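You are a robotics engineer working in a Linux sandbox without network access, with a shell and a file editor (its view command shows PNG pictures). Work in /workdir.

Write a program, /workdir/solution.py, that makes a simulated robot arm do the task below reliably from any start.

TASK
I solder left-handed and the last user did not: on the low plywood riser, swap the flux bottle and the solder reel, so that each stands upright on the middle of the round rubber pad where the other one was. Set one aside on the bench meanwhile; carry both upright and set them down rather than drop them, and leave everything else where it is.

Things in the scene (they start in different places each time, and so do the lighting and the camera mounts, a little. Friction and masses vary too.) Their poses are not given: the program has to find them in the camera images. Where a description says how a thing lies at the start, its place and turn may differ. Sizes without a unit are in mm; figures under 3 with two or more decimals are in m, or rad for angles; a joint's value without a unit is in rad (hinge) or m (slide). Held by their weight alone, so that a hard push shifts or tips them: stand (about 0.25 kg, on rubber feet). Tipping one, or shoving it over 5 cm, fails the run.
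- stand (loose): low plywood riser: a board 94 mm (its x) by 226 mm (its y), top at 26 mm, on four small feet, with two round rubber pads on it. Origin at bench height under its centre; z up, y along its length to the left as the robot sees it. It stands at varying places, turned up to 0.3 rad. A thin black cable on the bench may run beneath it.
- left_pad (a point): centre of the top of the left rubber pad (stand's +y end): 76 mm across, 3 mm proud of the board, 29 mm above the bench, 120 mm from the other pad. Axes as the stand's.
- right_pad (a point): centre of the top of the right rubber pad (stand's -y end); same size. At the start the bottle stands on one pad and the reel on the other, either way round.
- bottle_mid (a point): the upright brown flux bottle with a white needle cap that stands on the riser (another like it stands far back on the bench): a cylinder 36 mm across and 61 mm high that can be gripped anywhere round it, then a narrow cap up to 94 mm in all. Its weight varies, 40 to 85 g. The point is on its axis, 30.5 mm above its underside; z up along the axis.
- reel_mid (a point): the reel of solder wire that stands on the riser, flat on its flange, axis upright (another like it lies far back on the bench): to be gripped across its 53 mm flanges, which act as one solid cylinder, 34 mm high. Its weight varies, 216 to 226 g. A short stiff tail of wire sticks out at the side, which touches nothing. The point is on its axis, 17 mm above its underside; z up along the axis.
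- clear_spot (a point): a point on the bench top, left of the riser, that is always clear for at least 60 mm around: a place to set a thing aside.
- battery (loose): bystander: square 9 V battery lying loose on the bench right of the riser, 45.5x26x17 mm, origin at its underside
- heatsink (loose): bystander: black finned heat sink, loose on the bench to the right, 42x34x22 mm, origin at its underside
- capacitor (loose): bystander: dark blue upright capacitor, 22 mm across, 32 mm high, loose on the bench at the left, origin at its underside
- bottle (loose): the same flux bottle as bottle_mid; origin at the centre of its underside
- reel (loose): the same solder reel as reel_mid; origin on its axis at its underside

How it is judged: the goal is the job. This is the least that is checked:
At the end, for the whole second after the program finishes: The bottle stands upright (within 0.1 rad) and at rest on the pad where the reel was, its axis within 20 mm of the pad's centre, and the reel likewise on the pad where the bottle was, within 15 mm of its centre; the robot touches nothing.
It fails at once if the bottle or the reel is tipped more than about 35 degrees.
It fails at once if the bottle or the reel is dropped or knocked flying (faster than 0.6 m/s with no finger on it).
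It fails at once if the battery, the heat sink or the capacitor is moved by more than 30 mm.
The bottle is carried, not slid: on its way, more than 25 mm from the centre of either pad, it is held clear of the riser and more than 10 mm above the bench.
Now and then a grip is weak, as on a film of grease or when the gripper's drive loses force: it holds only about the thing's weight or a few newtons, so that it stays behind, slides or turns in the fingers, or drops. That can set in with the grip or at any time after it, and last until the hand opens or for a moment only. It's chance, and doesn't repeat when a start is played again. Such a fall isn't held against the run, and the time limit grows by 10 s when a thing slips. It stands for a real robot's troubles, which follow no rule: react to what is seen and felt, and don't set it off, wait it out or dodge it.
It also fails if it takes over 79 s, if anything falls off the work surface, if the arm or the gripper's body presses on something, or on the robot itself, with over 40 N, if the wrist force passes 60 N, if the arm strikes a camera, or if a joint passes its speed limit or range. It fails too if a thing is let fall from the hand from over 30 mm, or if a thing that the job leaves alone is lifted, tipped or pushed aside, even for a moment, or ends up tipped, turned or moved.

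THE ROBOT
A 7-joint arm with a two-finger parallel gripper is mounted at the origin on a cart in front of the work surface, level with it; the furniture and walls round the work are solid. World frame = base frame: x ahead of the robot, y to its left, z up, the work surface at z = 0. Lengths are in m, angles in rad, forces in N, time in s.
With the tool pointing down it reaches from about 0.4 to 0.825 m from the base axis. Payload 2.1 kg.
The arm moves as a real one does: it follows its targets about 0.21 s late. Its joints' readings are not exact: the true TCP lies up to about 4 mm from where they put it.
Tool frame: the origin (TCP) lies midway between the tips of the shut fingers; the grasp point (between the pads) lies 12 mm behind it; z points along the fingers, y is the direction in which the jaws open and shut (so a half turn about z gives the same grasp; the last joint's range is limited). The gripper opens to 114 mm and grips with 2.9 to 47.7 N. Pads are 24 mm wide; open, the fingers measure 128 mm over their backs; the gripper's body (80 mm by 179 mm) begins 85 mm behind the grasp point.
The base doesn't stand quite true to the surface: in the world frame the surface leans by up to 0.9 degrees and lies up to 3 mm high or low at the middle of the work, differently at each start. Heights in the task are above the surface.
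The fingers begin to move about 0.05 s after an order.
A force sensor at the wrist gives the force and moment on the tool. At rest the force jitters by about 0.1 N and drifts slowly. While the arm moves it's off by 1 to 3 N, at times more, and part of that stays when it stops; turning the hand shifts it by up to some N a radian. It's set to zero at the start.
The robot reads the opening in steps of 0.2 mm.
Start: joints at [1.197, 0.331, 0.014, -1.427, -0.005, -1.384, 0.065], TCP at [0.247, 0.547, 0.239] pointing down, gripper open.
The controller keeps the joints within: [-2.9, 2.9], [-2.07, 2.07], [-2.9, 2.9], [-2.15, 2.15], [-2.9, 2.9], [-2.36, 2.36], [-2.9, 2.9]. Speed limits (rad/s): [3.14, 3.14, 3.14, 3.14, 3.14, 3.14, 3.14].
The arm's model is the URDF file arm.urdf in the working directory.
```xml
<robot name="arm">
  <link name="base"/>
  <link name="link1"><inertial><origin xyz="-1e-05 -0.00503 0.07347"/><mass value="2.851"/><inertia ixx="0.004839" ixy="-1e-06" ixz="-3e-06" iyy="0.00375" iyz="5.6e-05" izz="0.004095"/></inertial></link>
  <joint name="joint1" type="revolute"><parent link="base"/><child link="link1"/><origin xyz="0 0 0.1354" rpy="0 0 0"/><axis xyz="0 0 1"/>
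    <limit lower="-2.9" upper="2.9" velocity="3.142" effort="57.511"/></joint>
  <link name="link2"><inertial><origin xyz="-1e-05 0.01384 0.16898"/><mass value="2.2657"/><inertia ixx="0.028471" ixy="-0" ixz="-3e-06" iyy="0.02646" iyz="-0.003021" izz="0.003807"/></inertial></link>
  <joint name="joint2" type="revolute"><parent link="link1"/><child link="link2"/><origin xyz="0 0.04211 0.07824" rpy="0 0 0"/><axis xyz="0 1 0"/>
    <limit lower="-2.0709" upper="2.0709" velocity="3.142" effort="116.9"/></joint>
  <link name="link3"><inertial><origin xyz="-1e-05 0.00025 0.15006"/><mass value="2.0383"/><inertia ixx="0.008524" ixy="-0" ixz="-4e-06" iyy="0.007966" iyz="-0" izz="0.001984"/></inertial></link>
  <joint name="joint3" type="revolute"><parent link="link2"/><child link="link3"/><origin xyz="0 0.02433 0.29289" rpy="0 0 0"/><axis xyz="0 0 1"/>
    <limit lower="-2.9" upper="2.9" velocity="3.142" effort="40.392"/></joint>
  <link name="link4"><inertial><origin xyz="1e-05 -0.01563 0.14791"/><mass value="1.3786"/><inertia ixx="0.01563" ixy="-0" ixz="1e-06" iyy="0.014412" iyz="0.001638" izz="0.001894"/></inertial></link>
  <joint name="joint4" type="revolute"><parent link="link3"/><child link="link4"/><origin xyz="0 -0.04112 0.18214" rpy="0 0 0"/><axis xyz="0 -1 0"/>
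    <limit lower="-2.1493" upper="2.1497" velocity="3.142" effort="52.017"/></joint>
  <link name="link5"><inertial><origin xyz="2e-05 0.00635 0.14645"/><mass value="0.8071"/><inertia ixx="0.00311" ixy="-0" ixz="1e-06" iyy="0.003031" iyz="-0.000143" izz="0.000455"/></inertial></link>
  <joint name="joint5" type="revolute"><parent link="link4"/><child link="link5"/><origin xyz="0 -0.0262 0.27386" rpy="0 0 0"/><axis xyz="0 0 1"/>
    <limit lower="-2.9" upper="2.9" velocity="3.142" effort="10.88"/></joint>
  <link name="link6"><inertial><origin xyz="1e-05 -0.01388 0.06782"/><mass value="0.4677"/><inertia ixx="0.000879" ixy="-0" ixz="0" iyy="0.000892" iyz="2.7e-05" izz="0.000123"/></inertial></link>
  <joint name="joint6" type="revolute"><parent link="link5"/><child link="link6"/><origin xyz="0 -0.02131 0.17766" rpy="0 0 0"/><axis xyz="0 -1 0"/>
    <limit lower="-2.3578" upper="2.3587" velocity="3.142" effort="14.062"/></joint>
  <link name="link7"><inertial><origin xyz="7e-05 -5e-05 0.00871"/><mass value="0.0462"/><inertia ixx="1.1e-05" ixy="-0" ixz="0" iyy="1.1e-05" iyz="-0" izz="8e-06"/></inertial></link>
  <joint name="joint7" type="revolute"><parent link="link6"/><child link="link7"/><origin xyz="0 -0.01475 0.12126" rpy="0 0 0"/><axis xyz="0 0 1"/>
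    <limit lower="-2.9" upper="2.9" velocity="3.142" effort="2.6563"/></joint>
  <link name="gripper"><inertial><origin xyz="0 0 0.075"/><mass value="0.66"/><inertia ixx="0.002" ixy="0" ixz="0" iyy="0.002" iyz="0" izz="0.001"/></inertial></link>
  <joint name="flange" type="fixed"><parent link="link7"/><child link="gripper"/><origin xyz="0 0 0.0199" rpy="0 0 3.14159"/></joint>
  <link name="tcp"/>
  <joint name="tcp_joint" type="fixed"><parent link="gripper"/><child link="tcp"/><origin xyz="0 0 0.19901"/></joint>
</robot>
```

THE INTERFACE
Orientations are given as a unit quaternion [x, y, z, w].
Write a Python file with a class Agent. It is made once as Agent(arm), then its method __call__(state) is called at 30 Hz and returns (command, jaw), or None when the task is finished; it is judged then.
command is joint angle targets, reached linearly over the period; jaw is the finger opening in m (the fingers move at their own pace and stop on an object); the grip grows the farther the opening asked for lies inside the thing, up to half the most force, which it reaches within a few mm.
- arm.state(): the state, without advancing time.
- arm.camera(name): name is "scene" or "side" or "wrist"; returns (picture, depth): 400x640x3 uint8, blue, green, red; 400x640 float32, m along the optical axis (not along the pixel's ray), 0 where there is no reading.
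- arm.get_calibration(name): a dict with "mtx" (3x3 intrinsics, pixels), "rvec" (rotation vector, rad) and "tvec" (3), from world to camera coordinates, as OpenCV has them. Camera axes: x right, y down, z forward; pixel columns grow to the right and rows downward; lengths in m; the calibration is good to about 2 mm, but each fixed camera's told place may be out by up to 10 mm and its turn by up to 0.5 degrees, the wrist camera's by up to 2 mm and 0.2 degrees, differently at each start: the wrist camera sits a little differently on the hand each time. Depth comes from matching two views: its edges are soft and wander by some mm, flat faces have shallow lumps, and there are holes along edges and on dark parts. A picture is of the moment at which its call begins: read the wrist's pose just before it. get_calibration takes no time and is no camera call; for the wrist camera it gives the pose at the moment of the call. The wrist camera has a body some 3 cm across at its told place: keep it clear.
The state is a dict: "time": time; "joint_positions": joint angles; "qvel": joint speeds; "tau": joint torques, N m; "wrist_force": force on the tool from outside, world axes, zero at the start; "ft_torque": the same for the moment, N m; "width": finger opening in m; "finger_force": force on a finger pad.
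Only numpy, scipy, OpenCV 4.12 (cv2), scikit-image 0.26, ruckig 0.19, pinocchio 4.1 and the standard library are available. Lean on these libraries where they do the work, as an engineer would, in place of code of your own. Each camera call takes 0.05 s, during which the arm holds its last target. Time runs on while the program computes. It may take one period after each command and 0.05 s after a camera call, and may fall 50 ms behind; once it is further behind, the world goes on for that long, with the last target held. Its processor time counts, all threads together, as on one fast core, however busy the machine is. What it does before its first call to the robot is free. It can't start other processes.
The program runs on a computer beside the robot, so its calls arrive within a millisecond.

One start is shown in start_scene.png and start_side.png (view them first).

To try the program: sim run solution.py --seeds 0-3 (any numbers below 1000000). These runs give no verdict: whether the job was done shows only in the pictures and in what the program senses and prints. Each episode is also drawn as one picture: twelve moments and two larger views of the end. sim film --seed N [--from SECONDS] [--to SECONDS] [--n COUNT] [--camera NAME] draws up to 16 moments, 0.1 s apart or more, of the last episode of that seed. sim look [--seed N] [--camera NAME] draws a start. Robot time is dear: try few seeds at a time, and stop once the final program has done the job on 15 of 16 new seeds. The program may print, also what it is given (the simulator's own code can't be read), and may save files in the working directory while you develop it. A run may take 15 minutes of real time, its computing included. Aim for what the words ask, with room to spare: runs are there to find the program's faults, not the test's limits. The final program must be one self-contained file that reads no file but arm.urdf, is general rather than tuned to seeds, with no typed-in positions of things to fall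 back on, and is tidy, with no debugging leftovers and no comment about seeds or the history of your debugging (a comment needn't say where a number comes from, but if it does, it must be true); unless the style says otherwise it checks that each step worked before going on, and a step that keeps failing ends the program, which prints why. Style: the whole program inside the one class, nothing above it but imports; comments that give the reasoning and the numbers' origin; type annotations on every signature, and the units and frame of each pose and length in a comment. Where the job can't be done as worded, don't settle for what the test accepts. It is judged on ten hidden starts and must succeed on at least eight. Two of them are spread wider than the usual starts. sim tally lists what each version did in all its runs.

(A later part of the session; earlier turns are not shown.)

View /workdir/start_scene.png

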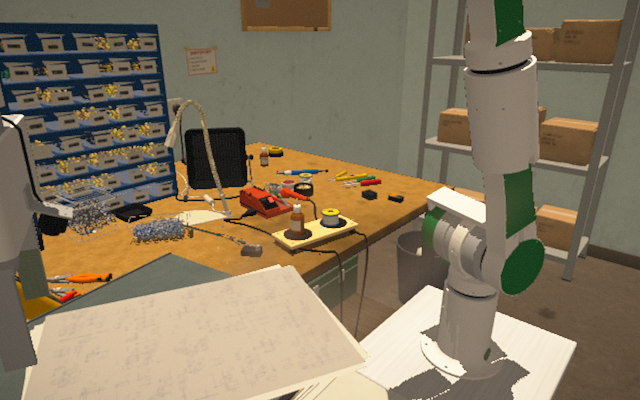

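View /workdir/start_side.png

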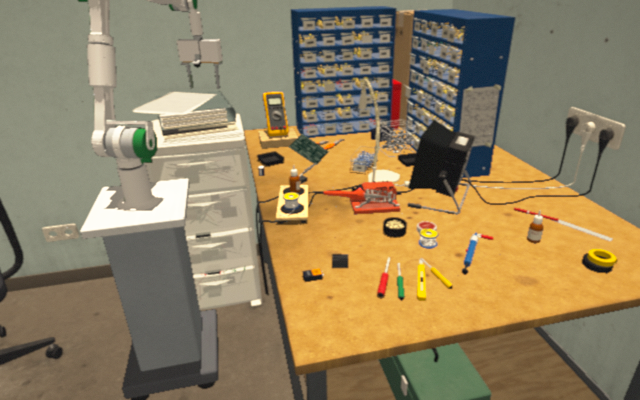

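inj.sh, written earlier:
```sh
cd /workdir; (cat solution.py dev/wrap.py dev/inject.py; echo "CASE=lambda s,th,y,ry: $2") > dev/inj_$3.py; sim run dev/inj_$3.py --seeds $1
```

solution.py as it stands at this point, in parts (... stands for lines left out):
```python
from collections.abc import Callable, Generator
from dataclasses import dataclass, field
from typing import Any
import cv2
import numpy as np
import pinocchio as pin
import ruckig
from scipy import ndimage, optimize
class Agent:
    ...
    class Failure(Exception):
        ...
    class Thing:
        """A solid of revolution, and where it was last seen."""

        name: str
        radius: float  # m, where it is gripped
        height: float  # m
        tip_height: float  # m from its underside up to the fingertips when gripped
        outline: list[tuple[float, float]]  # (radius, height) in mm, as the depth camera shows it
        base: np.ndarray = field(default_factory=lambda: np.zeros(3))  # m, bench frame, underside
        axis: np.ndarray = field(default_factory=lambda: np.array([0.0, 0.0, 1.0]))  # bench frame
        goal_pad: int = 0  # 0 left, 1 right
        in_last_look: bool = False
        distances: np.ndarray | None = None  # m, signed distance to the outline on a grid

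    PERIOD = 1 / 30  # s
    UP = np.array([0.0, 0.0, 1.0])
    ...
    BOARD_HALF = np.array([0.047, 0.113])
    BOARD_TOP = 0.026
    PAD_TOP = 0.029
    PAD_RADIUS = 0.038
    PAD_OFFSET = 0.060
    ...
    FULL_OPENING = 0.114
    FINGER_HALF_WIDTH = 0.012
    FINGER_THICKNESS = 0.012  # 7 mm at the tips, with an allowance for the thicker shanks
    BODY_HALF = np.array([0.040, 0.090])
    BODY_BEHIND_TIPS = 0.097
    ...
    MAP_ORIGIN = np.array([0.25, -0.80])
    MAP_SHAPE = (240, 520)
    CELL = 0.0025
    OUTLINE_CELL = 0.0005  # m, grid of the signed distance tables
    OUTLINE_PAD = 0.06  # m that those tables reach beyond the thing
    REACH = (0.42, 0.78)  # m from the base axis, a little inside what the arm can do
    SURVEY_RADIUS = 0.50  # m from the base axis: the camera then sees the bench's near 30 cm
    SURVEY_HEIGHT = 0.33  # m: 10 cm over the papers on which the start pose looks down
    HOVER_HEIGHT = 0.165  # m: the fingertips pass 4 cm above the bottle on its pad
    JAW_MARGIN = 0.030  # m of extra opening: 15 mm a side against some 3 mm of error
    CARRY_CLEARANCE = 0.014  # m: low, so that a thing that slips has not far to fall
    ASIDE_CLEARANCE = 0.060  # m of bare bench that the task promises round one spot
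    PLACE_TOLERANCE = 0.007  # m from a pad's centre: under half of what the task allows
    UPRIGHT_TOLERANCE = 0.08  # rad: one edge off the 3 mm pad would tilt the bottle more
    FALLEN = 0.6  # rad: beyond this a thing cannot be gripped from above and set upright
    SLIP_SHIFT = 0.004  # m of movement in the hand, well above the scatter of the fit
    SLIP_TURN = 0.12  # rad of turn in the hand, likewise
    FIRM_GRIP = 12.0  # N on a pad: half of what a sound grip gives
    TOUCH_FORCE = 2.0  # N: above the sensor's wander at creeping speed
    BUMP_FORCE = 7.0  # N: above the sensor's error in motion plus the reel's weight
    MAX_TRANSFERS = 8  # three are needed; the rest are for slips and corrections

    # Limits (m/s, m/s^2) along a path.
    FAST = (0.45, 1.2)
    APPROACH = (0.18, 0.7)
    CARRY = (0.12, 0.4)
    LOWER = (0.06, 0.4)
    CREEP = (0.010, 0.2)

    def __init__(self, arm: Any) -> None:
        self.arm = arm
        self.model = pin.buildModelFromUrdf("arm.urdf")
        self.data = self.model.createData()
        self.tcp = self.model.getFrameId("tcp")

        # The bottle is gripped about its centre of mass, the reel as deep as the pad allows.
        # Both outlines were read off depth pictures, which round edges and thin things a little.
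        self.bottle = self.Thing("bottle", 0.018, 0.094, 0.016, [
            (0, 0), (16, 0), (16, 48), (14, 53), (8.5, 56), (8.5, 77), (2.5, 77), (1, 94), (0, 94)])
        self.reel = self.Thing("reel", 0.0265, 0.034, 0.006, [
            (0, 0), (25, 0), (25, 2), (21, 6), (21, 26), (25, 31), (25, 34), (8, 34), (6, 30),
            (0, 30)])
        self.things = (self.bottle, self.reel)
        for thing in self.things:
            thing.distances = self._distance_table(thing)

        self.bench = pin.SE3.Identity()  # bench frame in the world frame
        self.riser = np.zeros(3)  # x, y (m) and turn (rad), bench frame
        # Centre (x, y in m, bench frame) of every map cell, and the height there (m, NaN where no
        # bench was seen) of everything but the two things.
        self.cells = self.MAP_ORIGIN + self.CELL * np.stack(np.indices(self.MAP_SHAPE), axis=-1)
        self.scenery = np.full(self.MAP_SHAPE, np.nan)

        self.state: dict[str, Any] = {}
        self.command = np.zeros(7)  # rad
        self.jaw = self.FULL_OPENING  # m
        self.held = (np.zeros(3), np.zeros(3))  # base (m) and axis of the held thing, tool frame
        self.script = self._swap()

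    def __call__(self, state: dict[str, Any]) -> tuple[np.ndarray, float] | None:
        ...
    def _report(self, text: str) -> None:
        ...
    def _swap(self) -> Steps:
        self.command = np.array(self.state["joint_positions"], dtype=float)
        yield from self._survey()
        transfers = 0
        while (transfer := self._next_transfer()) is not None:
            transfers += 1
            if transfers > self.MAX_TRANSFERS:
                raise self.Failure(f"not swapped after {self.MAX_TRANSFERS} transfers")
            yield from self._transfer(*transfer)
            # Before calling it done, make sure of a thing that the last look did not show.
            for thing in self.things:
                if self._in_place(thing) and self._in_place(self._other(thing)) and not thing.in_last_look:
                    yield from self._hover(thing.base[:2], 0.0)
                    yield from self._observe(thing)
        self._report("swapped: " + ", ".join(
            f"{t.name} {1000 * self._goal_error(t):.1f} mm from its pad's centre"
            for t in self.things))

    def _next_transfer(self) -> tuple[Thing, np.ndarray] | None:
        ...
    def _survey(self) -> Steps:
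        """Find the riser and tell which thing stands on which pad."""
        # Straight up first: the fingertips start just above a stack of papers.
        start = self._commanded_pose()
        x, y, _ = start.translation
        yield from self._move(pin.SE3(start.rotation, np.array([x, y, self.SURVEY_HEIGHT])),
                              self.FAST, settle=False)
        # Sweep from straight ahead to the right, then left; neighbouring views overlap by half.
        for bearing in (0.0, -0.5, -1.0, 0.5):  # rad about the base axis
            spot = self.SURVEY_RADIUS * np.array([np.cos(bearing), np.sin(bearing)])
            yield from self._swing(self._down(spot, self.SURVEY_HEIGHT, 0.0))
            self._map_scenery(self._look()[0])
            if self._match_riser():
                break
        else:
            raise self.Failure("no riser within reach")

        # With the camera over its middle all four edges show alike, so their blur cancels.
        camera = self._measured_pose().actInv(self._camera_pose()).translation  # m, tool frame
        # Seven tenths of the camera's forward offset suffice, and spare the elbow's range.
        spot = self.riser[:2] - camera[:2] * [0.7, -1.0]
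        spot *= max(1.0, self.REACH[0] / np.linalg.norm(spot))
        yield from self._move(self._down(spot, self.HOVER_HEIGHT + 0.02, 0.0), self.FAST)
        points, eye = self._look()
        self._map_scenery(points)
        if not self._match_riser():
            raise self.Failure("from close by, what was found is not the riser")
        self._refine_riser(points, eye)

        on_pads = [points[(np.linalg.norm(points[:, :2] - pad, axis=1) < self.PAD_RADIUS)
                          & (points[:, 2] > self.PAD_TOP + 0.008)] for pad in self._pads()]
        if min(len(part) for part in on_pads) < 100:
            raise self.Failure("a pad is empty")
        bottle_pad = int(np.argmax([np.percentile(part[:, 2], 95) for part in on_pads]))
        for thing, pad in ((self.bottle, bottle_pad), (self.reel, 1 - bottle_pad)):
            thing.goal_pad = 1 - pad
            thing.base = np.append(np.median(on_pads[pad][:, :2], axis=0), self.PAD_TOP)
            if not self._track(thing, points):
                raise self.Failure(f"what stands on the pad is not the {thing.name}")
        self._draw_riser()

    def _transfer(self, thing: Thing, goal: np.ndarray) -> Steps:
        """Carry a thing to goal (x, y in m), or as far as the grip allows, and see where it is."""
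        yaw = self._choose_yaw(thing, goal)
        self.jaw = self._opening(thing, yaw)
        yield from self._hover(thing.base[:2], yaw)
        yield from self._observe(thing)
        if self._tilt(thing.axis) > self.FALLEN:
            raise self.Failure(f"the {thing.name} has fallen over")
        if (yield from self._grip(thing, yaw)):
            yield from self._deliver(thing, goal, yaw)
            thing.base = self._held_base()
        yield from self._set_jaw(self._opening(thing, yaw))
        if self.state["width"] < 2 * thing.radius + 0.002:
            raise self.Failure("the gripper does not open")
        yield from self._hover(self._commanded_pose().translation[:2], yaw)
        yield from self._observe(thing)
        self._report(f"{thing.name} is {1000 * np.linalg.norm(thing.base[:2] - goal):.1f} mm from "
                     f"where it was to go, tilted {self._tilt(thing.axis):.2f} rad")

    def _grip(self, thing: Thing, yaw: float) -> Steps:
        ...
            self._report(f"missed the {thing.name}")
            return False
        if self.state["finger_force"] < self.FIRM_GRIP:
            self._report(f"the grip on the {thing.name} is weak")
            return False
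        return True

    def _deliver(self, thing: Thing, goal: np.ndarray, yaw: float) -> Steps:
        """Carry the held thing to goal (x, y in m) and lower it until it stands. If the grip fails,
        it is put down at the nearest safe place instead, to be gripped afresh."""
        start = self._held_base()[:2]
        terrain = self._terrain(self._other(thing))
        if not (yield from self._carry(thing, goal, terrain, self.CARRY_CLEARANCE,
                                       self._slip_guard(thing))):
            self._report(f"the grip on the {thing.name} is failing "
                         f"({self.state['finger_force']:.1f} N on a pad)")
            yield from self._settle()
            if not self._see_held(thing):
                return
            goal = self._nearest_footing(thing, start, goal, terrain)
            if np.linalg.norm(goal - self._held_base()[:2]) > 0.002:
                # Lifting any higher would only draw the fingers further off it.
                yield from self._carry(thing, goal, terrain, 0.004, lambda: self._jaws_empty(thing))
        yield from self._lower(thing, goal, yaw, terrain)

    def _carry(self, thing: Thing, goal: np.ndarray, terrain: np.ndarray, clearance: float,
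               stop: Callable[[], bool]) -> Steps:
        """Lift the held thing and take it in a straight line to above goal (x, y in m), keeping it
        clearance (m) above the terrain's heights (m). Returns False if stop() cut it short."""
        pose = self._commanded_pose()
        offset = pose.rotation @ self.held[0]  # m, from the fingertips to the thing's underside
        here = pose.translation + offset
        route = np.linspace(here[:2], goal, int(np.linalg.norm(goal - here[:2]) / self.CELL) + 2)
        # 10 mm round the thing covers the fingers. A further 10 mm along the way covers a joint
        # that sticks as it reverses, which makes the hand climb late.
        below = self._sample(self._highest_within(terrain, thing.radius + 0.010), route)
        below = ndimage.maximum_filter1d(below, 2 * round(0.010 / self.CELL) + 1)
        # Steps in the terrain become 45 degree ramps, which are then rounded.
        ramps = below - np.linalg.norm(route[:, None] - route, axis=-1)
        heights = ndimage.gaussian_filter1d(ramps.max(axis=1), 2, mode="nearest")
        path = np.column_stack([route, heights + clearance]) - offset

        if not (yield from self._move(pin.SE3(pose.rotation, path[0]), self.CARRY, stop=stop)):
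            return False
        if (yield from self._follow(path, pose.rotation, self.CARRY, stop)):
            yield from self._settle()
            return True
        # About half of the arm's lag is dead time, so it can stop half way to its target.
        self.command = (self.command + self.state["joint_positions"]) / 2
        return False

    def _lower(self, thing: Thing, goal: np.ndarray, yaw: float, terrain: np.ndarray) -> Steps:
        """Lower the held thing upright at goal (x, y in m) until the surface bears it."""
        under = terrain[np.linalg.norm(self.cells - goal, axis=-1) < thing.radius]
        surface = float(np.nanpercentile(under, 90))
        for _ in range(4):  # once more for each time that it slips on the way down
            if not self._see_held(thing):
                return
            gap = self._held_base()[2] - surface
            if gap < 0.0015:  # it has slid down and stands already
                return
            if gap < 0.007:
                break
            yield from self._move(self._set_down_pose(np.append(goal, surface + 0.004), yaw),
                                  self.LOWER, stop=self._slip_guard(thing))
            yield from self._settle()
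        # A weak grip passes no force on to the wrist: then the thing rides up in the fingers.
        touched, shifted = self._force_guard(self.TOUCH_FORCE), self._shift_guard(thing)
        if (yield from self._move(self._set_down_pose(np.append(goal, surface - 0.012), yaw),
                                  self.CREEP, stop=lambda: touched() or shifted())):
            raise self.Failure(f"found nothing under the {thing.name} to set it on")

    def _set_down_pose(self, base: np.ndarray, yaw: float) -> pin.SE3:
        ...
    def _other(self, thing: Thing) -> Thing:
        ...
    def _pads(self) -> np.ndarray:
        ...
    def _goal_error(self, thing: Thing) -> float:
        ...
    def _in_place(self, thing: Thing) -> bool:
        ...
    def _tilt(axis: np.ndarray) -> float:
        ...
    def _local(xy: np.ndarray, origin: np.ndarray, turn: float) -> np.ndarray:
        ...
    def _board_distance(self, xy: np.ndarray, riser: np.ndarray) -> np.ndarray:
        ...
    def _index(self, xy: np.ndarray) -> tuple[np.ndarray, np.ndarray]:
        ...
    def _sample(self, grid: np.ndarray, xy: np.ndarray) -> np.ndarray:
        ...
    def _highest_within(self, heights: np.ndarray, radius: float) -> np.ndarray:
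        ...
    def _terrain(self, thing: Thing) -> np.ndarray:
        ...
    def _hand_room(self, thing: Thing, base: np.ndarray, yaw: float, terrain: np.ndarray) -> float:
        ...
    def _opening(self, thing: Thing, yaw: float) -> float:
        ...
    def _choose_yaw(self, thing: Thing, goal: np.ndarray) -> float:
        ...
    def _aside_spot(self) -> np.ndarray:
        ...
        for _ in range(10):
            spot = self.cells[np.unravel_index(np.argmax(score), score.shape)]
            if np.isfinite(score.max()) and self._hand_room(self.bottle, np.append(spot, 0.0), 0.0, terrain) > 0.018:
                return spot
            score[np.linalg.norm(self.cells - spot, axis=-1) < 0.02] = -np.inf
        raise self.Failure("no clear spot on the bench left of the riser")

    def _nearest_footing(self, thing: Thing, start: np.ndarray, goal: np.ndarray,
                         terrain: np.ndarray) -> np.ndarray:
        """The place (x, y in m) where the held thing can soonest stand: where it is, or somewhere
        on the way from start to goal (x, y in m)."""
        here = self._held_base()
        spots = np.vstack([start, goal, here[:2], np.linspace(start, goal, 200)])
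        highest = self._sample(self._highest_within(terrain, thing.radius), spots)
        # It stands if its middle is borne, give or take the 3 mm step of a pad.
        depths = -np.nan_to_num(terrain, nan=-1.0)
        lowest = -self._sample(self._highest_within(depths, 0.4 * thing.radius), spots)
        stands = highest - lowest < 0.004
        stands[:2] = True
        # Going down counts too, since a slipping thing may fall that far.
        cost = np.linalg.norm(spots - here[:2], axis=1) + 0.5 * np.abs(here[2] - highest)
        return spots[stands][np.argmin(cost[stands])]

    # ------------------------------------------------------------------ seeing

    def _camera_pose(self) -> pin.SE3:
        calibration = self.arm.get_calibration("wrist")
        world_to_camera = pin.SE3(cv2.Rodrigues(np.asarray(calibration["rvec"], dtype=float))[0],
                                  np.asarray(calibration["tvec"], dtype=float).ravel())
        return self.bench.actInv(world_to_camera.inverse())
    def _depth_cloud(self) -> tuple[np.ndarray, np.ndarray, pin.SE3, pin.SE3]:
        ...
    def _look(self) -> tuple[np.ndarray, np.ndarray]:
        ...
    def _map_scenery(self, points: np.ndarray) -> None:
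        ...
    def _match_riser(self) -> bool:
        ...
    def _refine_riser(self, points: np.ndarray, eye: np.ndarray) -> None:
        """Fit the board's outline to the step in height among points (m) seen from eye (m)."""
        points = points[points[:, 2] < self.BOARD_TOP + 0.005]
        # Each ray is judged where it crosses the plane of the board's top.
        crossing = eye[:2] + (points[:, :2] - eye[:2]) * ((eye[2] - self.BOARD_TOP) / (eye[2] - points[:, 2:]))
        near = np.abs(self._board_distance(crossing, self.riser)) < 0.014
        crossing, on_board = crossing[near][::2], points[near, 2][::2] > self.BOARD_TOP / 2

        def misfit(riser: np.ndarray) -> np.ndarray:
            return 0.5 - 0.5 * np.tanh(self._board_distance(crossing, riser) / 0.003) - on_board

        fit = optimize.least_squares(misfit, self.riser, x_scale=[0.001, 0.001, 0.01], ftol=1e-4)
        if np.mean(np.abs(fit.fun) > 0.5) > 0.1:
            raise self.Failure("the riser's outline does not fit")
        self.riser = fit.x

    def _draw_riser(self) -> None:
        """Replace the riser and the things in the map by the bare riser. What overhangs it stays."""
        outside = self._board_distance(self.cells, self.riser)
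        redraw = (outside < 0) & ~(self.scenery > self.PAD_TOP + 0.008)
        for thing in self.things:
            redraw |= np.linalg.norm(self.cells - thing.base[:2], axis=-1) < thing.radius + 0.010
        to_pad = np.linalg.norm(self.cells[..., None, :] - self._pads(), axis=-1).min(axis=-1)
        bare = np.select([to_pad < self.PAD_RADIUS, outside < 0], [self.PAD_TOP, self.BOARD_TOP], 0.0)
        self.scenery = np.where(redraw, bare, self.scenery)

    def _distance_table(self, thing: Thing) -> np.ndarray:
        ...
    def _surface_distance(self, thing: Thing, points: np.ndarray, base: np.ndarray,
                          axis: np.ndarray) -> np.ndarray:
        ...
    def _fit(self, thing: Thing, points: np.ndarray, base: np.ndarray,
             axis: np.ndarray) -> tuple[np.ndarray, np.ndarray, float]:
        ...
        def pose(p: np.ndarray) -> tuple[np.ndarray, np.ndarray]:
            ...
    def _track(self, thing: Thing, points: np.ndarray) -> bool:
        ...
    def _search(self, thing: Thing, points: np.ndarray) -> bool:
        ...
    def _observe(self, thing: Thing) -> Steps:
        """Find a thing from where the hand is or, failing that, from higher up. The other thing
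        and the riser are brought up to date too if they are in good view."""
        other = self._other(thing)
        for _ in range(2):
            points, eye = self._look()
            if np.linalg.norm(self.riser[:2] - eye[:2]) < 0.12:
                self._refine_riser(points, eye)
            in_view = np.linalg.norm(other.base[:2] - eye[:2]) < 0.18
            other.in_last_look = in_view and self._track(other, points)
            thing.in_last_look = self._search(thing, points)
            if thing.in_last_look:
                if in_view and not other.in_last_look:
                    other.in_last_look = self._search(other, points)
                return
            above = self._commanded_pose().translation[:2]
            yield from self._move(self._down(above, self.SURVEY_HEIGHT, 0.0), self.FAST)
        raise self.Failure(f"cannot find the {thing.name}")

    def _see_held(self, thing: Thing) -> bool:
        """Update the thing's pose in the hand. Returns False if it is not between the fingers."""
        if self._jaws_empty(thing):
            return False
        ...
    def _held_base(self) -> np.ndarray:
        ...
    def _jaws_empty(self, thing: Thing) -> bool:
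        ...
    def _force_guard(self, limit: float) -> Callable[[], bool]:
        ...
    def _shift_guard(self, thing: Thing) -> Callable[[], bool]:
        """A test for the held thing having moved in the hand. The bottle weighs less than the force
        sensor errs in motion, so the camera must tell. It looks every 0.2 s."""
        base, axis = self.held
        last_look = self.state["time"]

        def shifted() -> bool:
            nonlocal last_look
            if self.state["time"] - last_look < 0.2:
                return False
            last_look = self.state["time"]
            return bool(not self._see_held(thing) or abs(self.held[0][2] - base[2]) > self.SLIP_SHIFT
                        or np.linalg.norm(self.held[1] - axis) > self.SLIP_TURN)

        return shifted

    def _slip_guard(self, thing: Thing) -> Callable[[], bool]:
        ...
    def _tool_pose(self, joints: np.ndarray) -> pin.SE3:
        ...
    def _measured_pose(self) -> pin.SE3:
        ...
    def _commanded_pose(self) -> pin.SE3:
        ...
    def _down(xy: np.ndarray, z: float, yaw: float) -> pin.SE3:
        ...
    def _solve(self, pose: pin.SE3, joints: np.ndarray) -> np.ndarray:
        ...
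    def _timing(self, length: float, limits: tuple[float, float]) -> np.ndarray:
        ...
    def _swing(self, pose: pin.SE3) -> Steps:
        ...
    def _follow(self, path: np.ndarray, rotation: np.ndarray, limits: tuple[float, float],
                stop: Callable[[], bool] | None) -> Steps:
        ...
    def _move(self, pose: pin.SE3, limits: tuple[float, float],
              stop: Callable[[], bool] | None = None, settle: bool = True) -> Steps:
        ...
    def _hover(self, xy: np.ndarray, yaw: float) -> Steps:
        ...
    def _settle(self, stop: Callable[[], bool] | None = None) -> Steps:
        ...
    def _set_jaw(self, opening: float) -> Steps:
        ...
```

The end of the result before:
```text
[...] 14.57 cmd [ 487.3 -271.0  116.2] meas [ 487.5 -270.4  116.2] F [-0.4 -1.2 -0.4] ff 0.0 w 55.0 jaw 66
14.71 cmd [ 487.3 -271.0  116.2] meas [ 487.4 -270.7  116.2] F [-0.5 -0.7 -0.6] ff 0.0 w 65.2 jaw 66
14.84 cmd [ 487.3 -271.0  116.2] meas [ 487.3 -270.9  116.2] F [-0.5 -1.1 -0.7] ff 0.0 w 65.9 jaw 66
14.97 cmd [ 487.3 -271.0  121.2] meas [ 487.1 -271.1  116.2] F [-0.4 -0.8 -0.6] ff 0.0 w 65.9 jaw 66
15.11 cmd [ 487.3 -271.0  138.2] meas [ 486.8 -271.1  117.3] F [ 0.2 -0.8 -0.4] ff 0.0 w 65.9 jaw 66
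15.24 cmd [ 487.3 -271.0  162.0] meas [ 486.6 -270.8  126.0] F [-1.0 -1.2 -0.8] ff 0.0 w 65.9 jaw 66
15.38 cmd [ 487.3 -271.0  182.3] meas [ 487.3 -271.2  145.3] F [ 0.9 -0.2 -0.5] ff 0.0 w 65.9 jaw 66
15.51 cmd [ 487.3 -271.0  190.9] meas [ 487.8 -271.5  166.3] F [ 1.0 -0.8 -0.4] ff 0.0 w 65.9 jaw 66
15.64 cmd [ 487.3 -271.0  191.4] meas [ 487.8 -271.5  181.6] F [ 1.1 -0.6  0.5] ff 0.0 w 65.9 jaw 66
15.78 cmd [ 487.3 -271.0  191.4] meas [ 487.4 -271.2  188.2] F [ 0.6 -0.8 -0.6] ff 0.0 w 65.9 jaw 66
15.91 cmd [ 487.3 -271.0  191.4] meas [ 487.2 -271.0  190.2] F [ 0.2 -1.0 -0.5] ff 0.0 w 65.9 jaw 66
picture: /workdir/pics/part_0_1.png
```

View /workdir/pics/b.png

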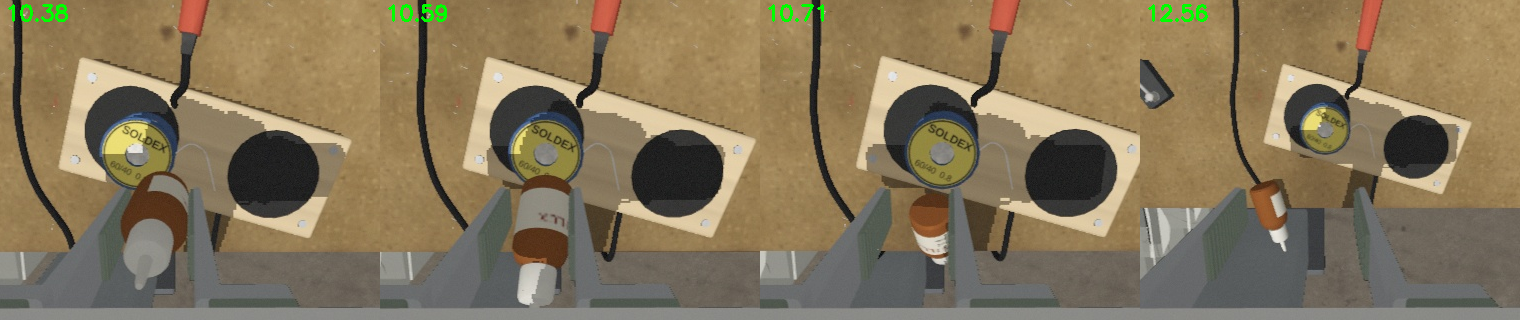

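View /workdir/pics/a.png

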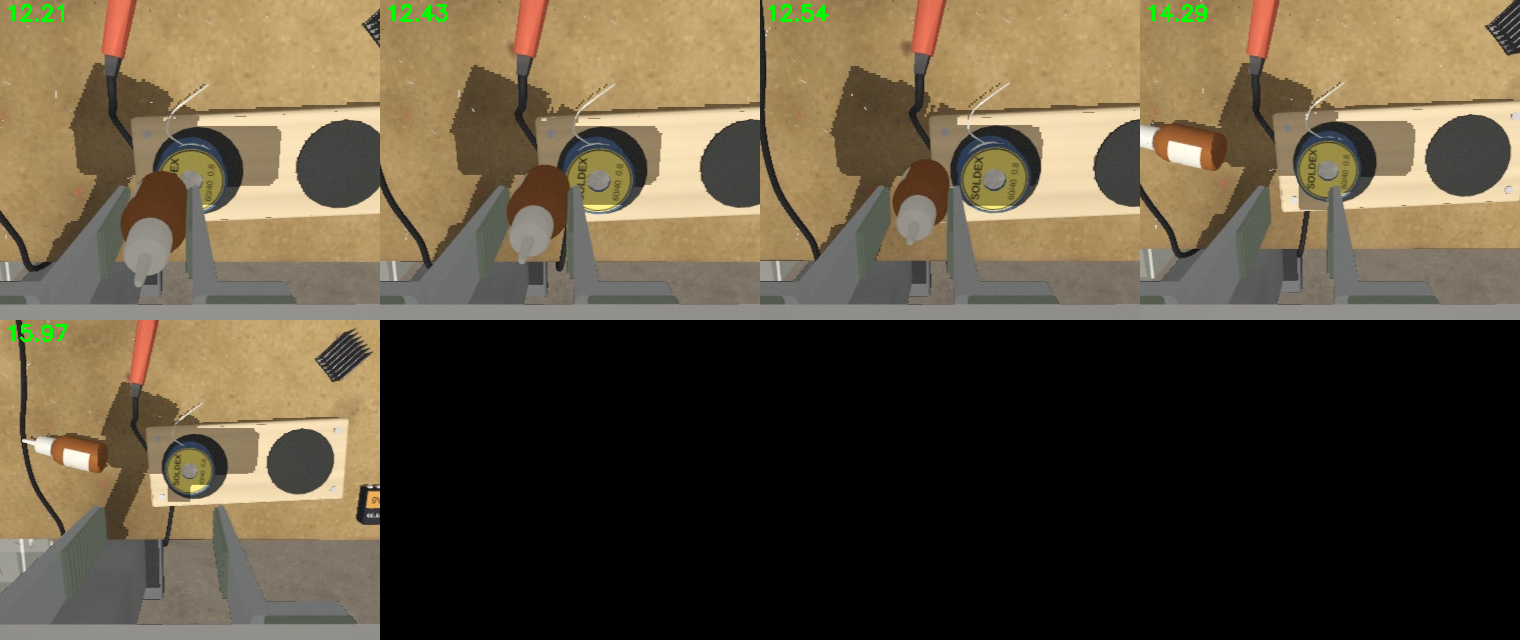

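```bash
cd /workdir; python - <<'E'
s=open('solution.py').read()
def rep(a,b):
    global s
    assert s.count(a)==1,a
    s=s.replace(a,b)
def between(a,b,new):
    global s
    i=s.index(a);j=s.index(b,i);s=s[:i]+new+s[j:]
rep("FIRM_GRIP = 12.0  # N on a pad: half of what a sound grip gives","FIRM_GRIP = 20.0  # N on a pad: a sound grip reads a steady 23.8")
rep("SLIP_SHIFT = 0.004  # m of movement in the hand, well above the scatter of the fit","SLIP_SHIFT = 0.002  # m of movement in the hand, well above the scatter of the fit")
rep("SLIP_TURN = 0.12 ","SLIP_TURN = 0.08 ")
rep("It looks every 0.2 s.","It looks every 0.15 s.")
rep("last_look < 0.2:","last_look < 0.14:")
rep("""        outline: list""","""        carry_speed: float  # m/s
        outline: list""")
rep("0.094, 0.016, [","0.094, 0.016, 0.12, [")
rep("0.034, 0.006, [","0.034, 0.006, 0.07, [")
rep("""        # Both outlines""","""        # The reel goes slowly: should it slide down, it drags the riser along until the arm stops.
        # Both outlines""")
rep("""    CARRY = (0.12, 0.4)
    LOWER = (0.06, 0.4)
""","""    GENTLE = (0.07, 0.4)
""")
rep("self.LOWER,","self.GENTLE,")
between("    def _deliver(","    def _lower(",'''    def _deliver(self, thing: Thing, goal: np.ndarray, yaw: float) -> Steps:
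        """Carry the held thing to goal (x, y in m) and lower it until it stands. If the grip fails,
        it is put down at the nearest safe place instead, to be gripped afresh."""
        terrain = self._terrain(self._other(thing))
        if not (yield from self._carry(thing, goal, terrain)):
            self._report(f"the grip on the {thing.name} is failing "
                         f"({self.state['finger_force']:.1f} N on a pad)")
            yield from self._settle()
            if not self._see_held(thing):
                return
            goal = self._nearest_footing(thing, terrain)
            # It is not lifted on the way: that would only draw the fingers further off it.
            pose = self._measured_pose()
            shift = np.append(goal - self._held_base()[:2], 0.0)
            if np.linalg.norm(shift) > self.CELL:
                yield from self._move(pin.SE3(pose.rotation, pose.translation + shift), self.GENTLE,
                                      stop=lambda: self._jaws_empty(thing))
        yield from self._lower(thing, goal, yaw, terrain)

    def _carry(self, thing: Thing, goal: np.ndarray, terrain: np.ndarray) -> Steps:
        """Lift the held thing and take it to above goal (x, y in m), keeping just clear of the
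        terrain's heights (m). Returns False if the grip fails on the way."""
        pose = self._commanded_pose()
        offset = pose.rotation @ self.held[0]  # m, from the fingertips to the thing's underside
        route = self._route(thing, (pose.translation + offset)[:2], goal)
        # 10 mm round the thing covers the fingers. A further 10 mm along the way covers a joint
        # that sticks as it reverses, which makes the hand climb late.
        below = self._sample(self._highest_within(terrain, thing.radius + 0.010), route)
        below = ndimage.maximum_filter1d(below, 2 * round(0.010 / self.CELL) + 1)
        # Steps in the terrain become 45 degree ramps, which are then rounded.
        ramps = below - np.linalg.norm(route[:, None] - route, axis=-1)
        heights = ndimage.gaussian_filter1d(ramps.max(axis=1), 2, mode="nearest")
        path = np.column_stack([route, heights + self.CARRY_CLEARANCE]) - offset

        slipped = self._slip_guard(thing)
        limits = (thing.carry_speed, self.GENTLE[1])
        if not (yield from self._move(pin.SE3(pose.rotation, path[0]), limits, stop=slipped)):
            return False
        if (yield from self._follow(path, pose.rotation, limits, slipped)):
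            return (yield from self._settle(slipped))
        # About half of the arm's lag is dead time, so it can stop half way to its target.
        self.command = (self.command + self.state["joint_positions"]) / 2
        return False

''')
between("    def _nearest_footing(","    # ------------------------------------------------------------------ seeing",'''    def _route(self, thing: Thing, start: np.ndarray, goal: np.ndarray) -> np.ndarray:
        """Points (x, y in m) a cell apart along which to carry a thing from start to goal (m)."""
        def line(a: np.ndarray, b: np.ndarray) -> np.ndarray:
            return np.linspace(a, b, int(np.linalg.norm(b - a) / self.CELL) + 2)

        # Where it must cross the reel, the bottle crosses its middle: a bottle that slips onto
        # the rim to one side topples, since the jaws do not hem it in that way.
        route = line(start, goal)
        middle = self.reel.base[:2]
        miss = np.linalg.norm(route - middle, axis=1)
        if thing is self.bottle and miss.min() < min(self.reel.radius + thing.radius, miss[0], miss[-1]):
            return np.vstack([line(start, middle), line(middle, goal)[1:]])
        return route

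    def _nearest_footing(self, thing: Thing, terrain: np.ndarray) -> np.ndarray:
        """The nearest place (x, y in m) where the held thing can stand without being lifted."""
        here = self._held_base()
        highest = self._highest_within(terrain, thing.radius - 0.002)
        # It stands if its middle is borne, give or take the 3 mm step of a pad.
        lowest = -self._highest_within(-np.nan_to_num(terrain, nan=-1.0), 0.4 * thing.radius)
        beside = self._highest_within(terrain, thing.radius + self.FINGER_THICKNESS)
        tips = self._measured_pose().translation[2] - here[2]  # m above its underside
        distance = np.linalg.norm(self.cells - here[:2], axis=-1)
        regions = ndimage.label((highest < here[2] + 0.004) | (distance < 2 * self.CELL))[0]
        usable = ((highest - lowest < 0.004) & (beside < highest + tips) & (highest < here[2] + 0.004)
                  & (regions == self._sample(regions, here[:2])) & (distance < 0.06))
        if not usable.any():
            return here[:2]
        # Going down counts too, since a slipping thing may fall that far.
        cost = distance + 0.5 * np.abs(here[2] - highest)
        best = np.argmin(cost[usable])
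        return self.cells[usable][best] if distance[usable][best] > self.CELL else here[:2]

''')
rep("""            yield from self._transfer(*transfer)
""","""            yield from self._transfer(*transfer)
""")
rep("""        if self._tilt(thing.axis) > self.FALLEN:
            raise self.Failure(f"the {thing.name} has fallen over")
""","")
rep("""                    other.in_last_look = self._search(other, points)
                return
""","""                    other.in_last_look = self._search(other, points)
                break
""")
rep("""        raise self.Failure(f"cannot find the {thing.name}")
""","""        else:
            raise self.Failure(f"cannot find the {thing.name}")
        for seen in self.things:
            if self._tilt(seen.axis) > self.FALLEN:
                raise self.Failure(f"the {seen.name} has fallen over and must be stood up by hand")
""")
rep("""                self._refine_riser(points, eye)
            in_view""","""                before = self.riser
                self._refine_riser(points, eye)
                self._draw_riser(before)
            in_view""")
rep("""                raise self.Failure(f"what stands on the pad is not the {thing.name}")
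        self._draw_riser()
""","""                raise self.Failure(f"what stands on the pad is not the {thing.name}")
            self.scenery[np.linalg.norm(self.cells - thing.base[:2], axis=-1) < thing.radius + 0.010] = 0.0
        self._draw_riser(self.riser)
""")
between("    def _draw_riser(","        to_pad =",'''    def _draw_riser(self, before: np.ndarray) -> None:
        """Draw the bare riser into the map, in place of one at before (x, y in m, turn in rad).
        What overhangs it stays."""
        outside = self._board_distance(self.cells, self.riser)
        redraw = (np.minimum(outside, self._board_distance(self.cells, before)) < 0) & ~(
            self.scenery > self.PAD_TOP + 0.008)
''')
between("        near = np.abs(self._board_distance(crossing","    def _draw_riser(",'''        on_board = points[:, 2] > self.BOARD_TOP / 2

        def misfit(riser: np.ndarray, rays: np.ndarray) -> np.ndarray:
            return 0.5 - 0.5 * np.tanh(self._board_distance(crossing[rays], riser) / 0.003) - on_board[rays]

        for band in (0.030, 0.012):  # m either side of the outline: first to catch it, then to fit
            rays = np.flatnonzero(np.abs(self._board_distance(crossing, self.riser)) < band)[::2]
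            fit = optimize.least_squares(misfit, self.riser, args=(rays,), x_scale=[0.001, 0.001, 0.01],
                                         ftol=1e-4)
            self.riser = fit.x
        if np.mean(np.abs(fit.fun) > 0.5) > 0.15:
            raise self.Failure("the riser's outline does not fit")

''')
open('solution.py','w').write(s)
E
sh dev/inj.sh 0 "th is s.bottle and y>ry-0.03" a; sh dev/inj.sh 2 "th is s.reel and y<0.02" c; sh dev/inj.sh 4 "th is s.bottle and y>0.19" e
```

```text
seed 0: ran (48.33 s, 1.46 s of it while the program computed)
  peaks (forces smoothed over 0.04 s; joint_speed as a share of its limit): {'wrist_N': 4.16, 'joint_speed': 0.36}
  printed:
    INJECT 10.5917 bottle [ 0.49151073 -0.23140303  0.07818449] 0.020344599915599317 0.04885937255940167
     10.8 s  the grip on the bottle is failing (0.1 N on a pad)
     12.7 s  bottle is 177.5 mm from where it was to go, tilted 0.01 rad
     23.4 s  bottle is 1.0 mm from where it was to go, tilted 0.03 rad
     34.9 s  reel is 0.9 mm from where it was to go, tilted 0.00 rad
     46.4 s  bottle is 2.3 mm from where it was to go, tilted 0.02 rad
     46.4 s  swapped: bottle 1.9 mm from its pad's centre, reel 1.2 mm from its pad's centre
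    /workdir/data/r_216512202.pkl [ 0.48865314 -0.25194382 -0.29396104]
seed 0 drawn, picture: /workdir/pics/film_23_0.png
1 run
seed 2: ran (49.46 s, 1.49 s of it while the program computed)
  peaks (forces smoothed over 0.04 s; joint_speed as a share of its limit): {'wrist_N': 4.91, 'joint_speed': 0.36}
  printed:
     18.1 s  bottle is 2.5 mm from where it was to go, tilted 0.01 rad
    INJECT 24.2667 reel [ 0.4960957  -0.35760047  0.04292824] 0.017446777750741205 0.062238173754485655
     24.5 s  the grip on the reel is failing (0.6 N on a pad)
     27.4 s  reel is 61.8 mm from where it was to go, tilted 0.07 rad
     36.3 s  reel is 1.9 mm from where it was to go, tilted 0.00 rad
     47.5 s  bottle is 1.7 mm from where it was to go, tilted 0.02 rad
     47.5 s  swapped: bottle 1.4 mm from its pad's centre, reel 3.2 mm from its pad's centre
    /workdir/data/r_216704443.pkl [ 0.49114627 -0.3765658  -0.25070473]
seed 2 drawn, picture: /workdir/pics/film_24_2.png
1 run
seed 4: ran (51.41 s, 1.96 s of it while the program computed)
  peaks (forces smoothed over 0.04 s; joint_speed as a share of its limit): {'wrist_N': 3.64, 'joint_speed': 0.36}
  printed:
      8.2 s  the grip on the bottle is failing (8.1 N on a pad)
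     10.3 s  bottle is 270.4 mm from where it was to go, tilted 0.01 rad
     13.1 s  the grip on the bottle is failing (12.1 N on a pad)
     15.1 s  bottle is 273.2 mm from where it was to go, tilted 0.02 rad
    INJECT 23.6583 bottle [0.4680024  0.02934389 0.01454365] 0.1921018448162178 0.05396573652163472
     25.8 s  bottle is 1.6 mm from where it was to go, tilted 0.02 rad
     37.6 s  reel is 1.6 mm from where it was to go, tilted 0.00 rad
     49.2 s  bottle is 0.8 mm from where it was to go, tilted 0.02 rad
     49.2 s  swapped: bottle 1.5 mm from its pad's centre, reel 1.6 mm from its pad's centre
    /workdir/data/r_216893093.pkl [ 0.5013967  -0.17704599 -0.25082287]
seed 4 drawn, picture: /workdir/pics/film_25_4.png
1 run
```

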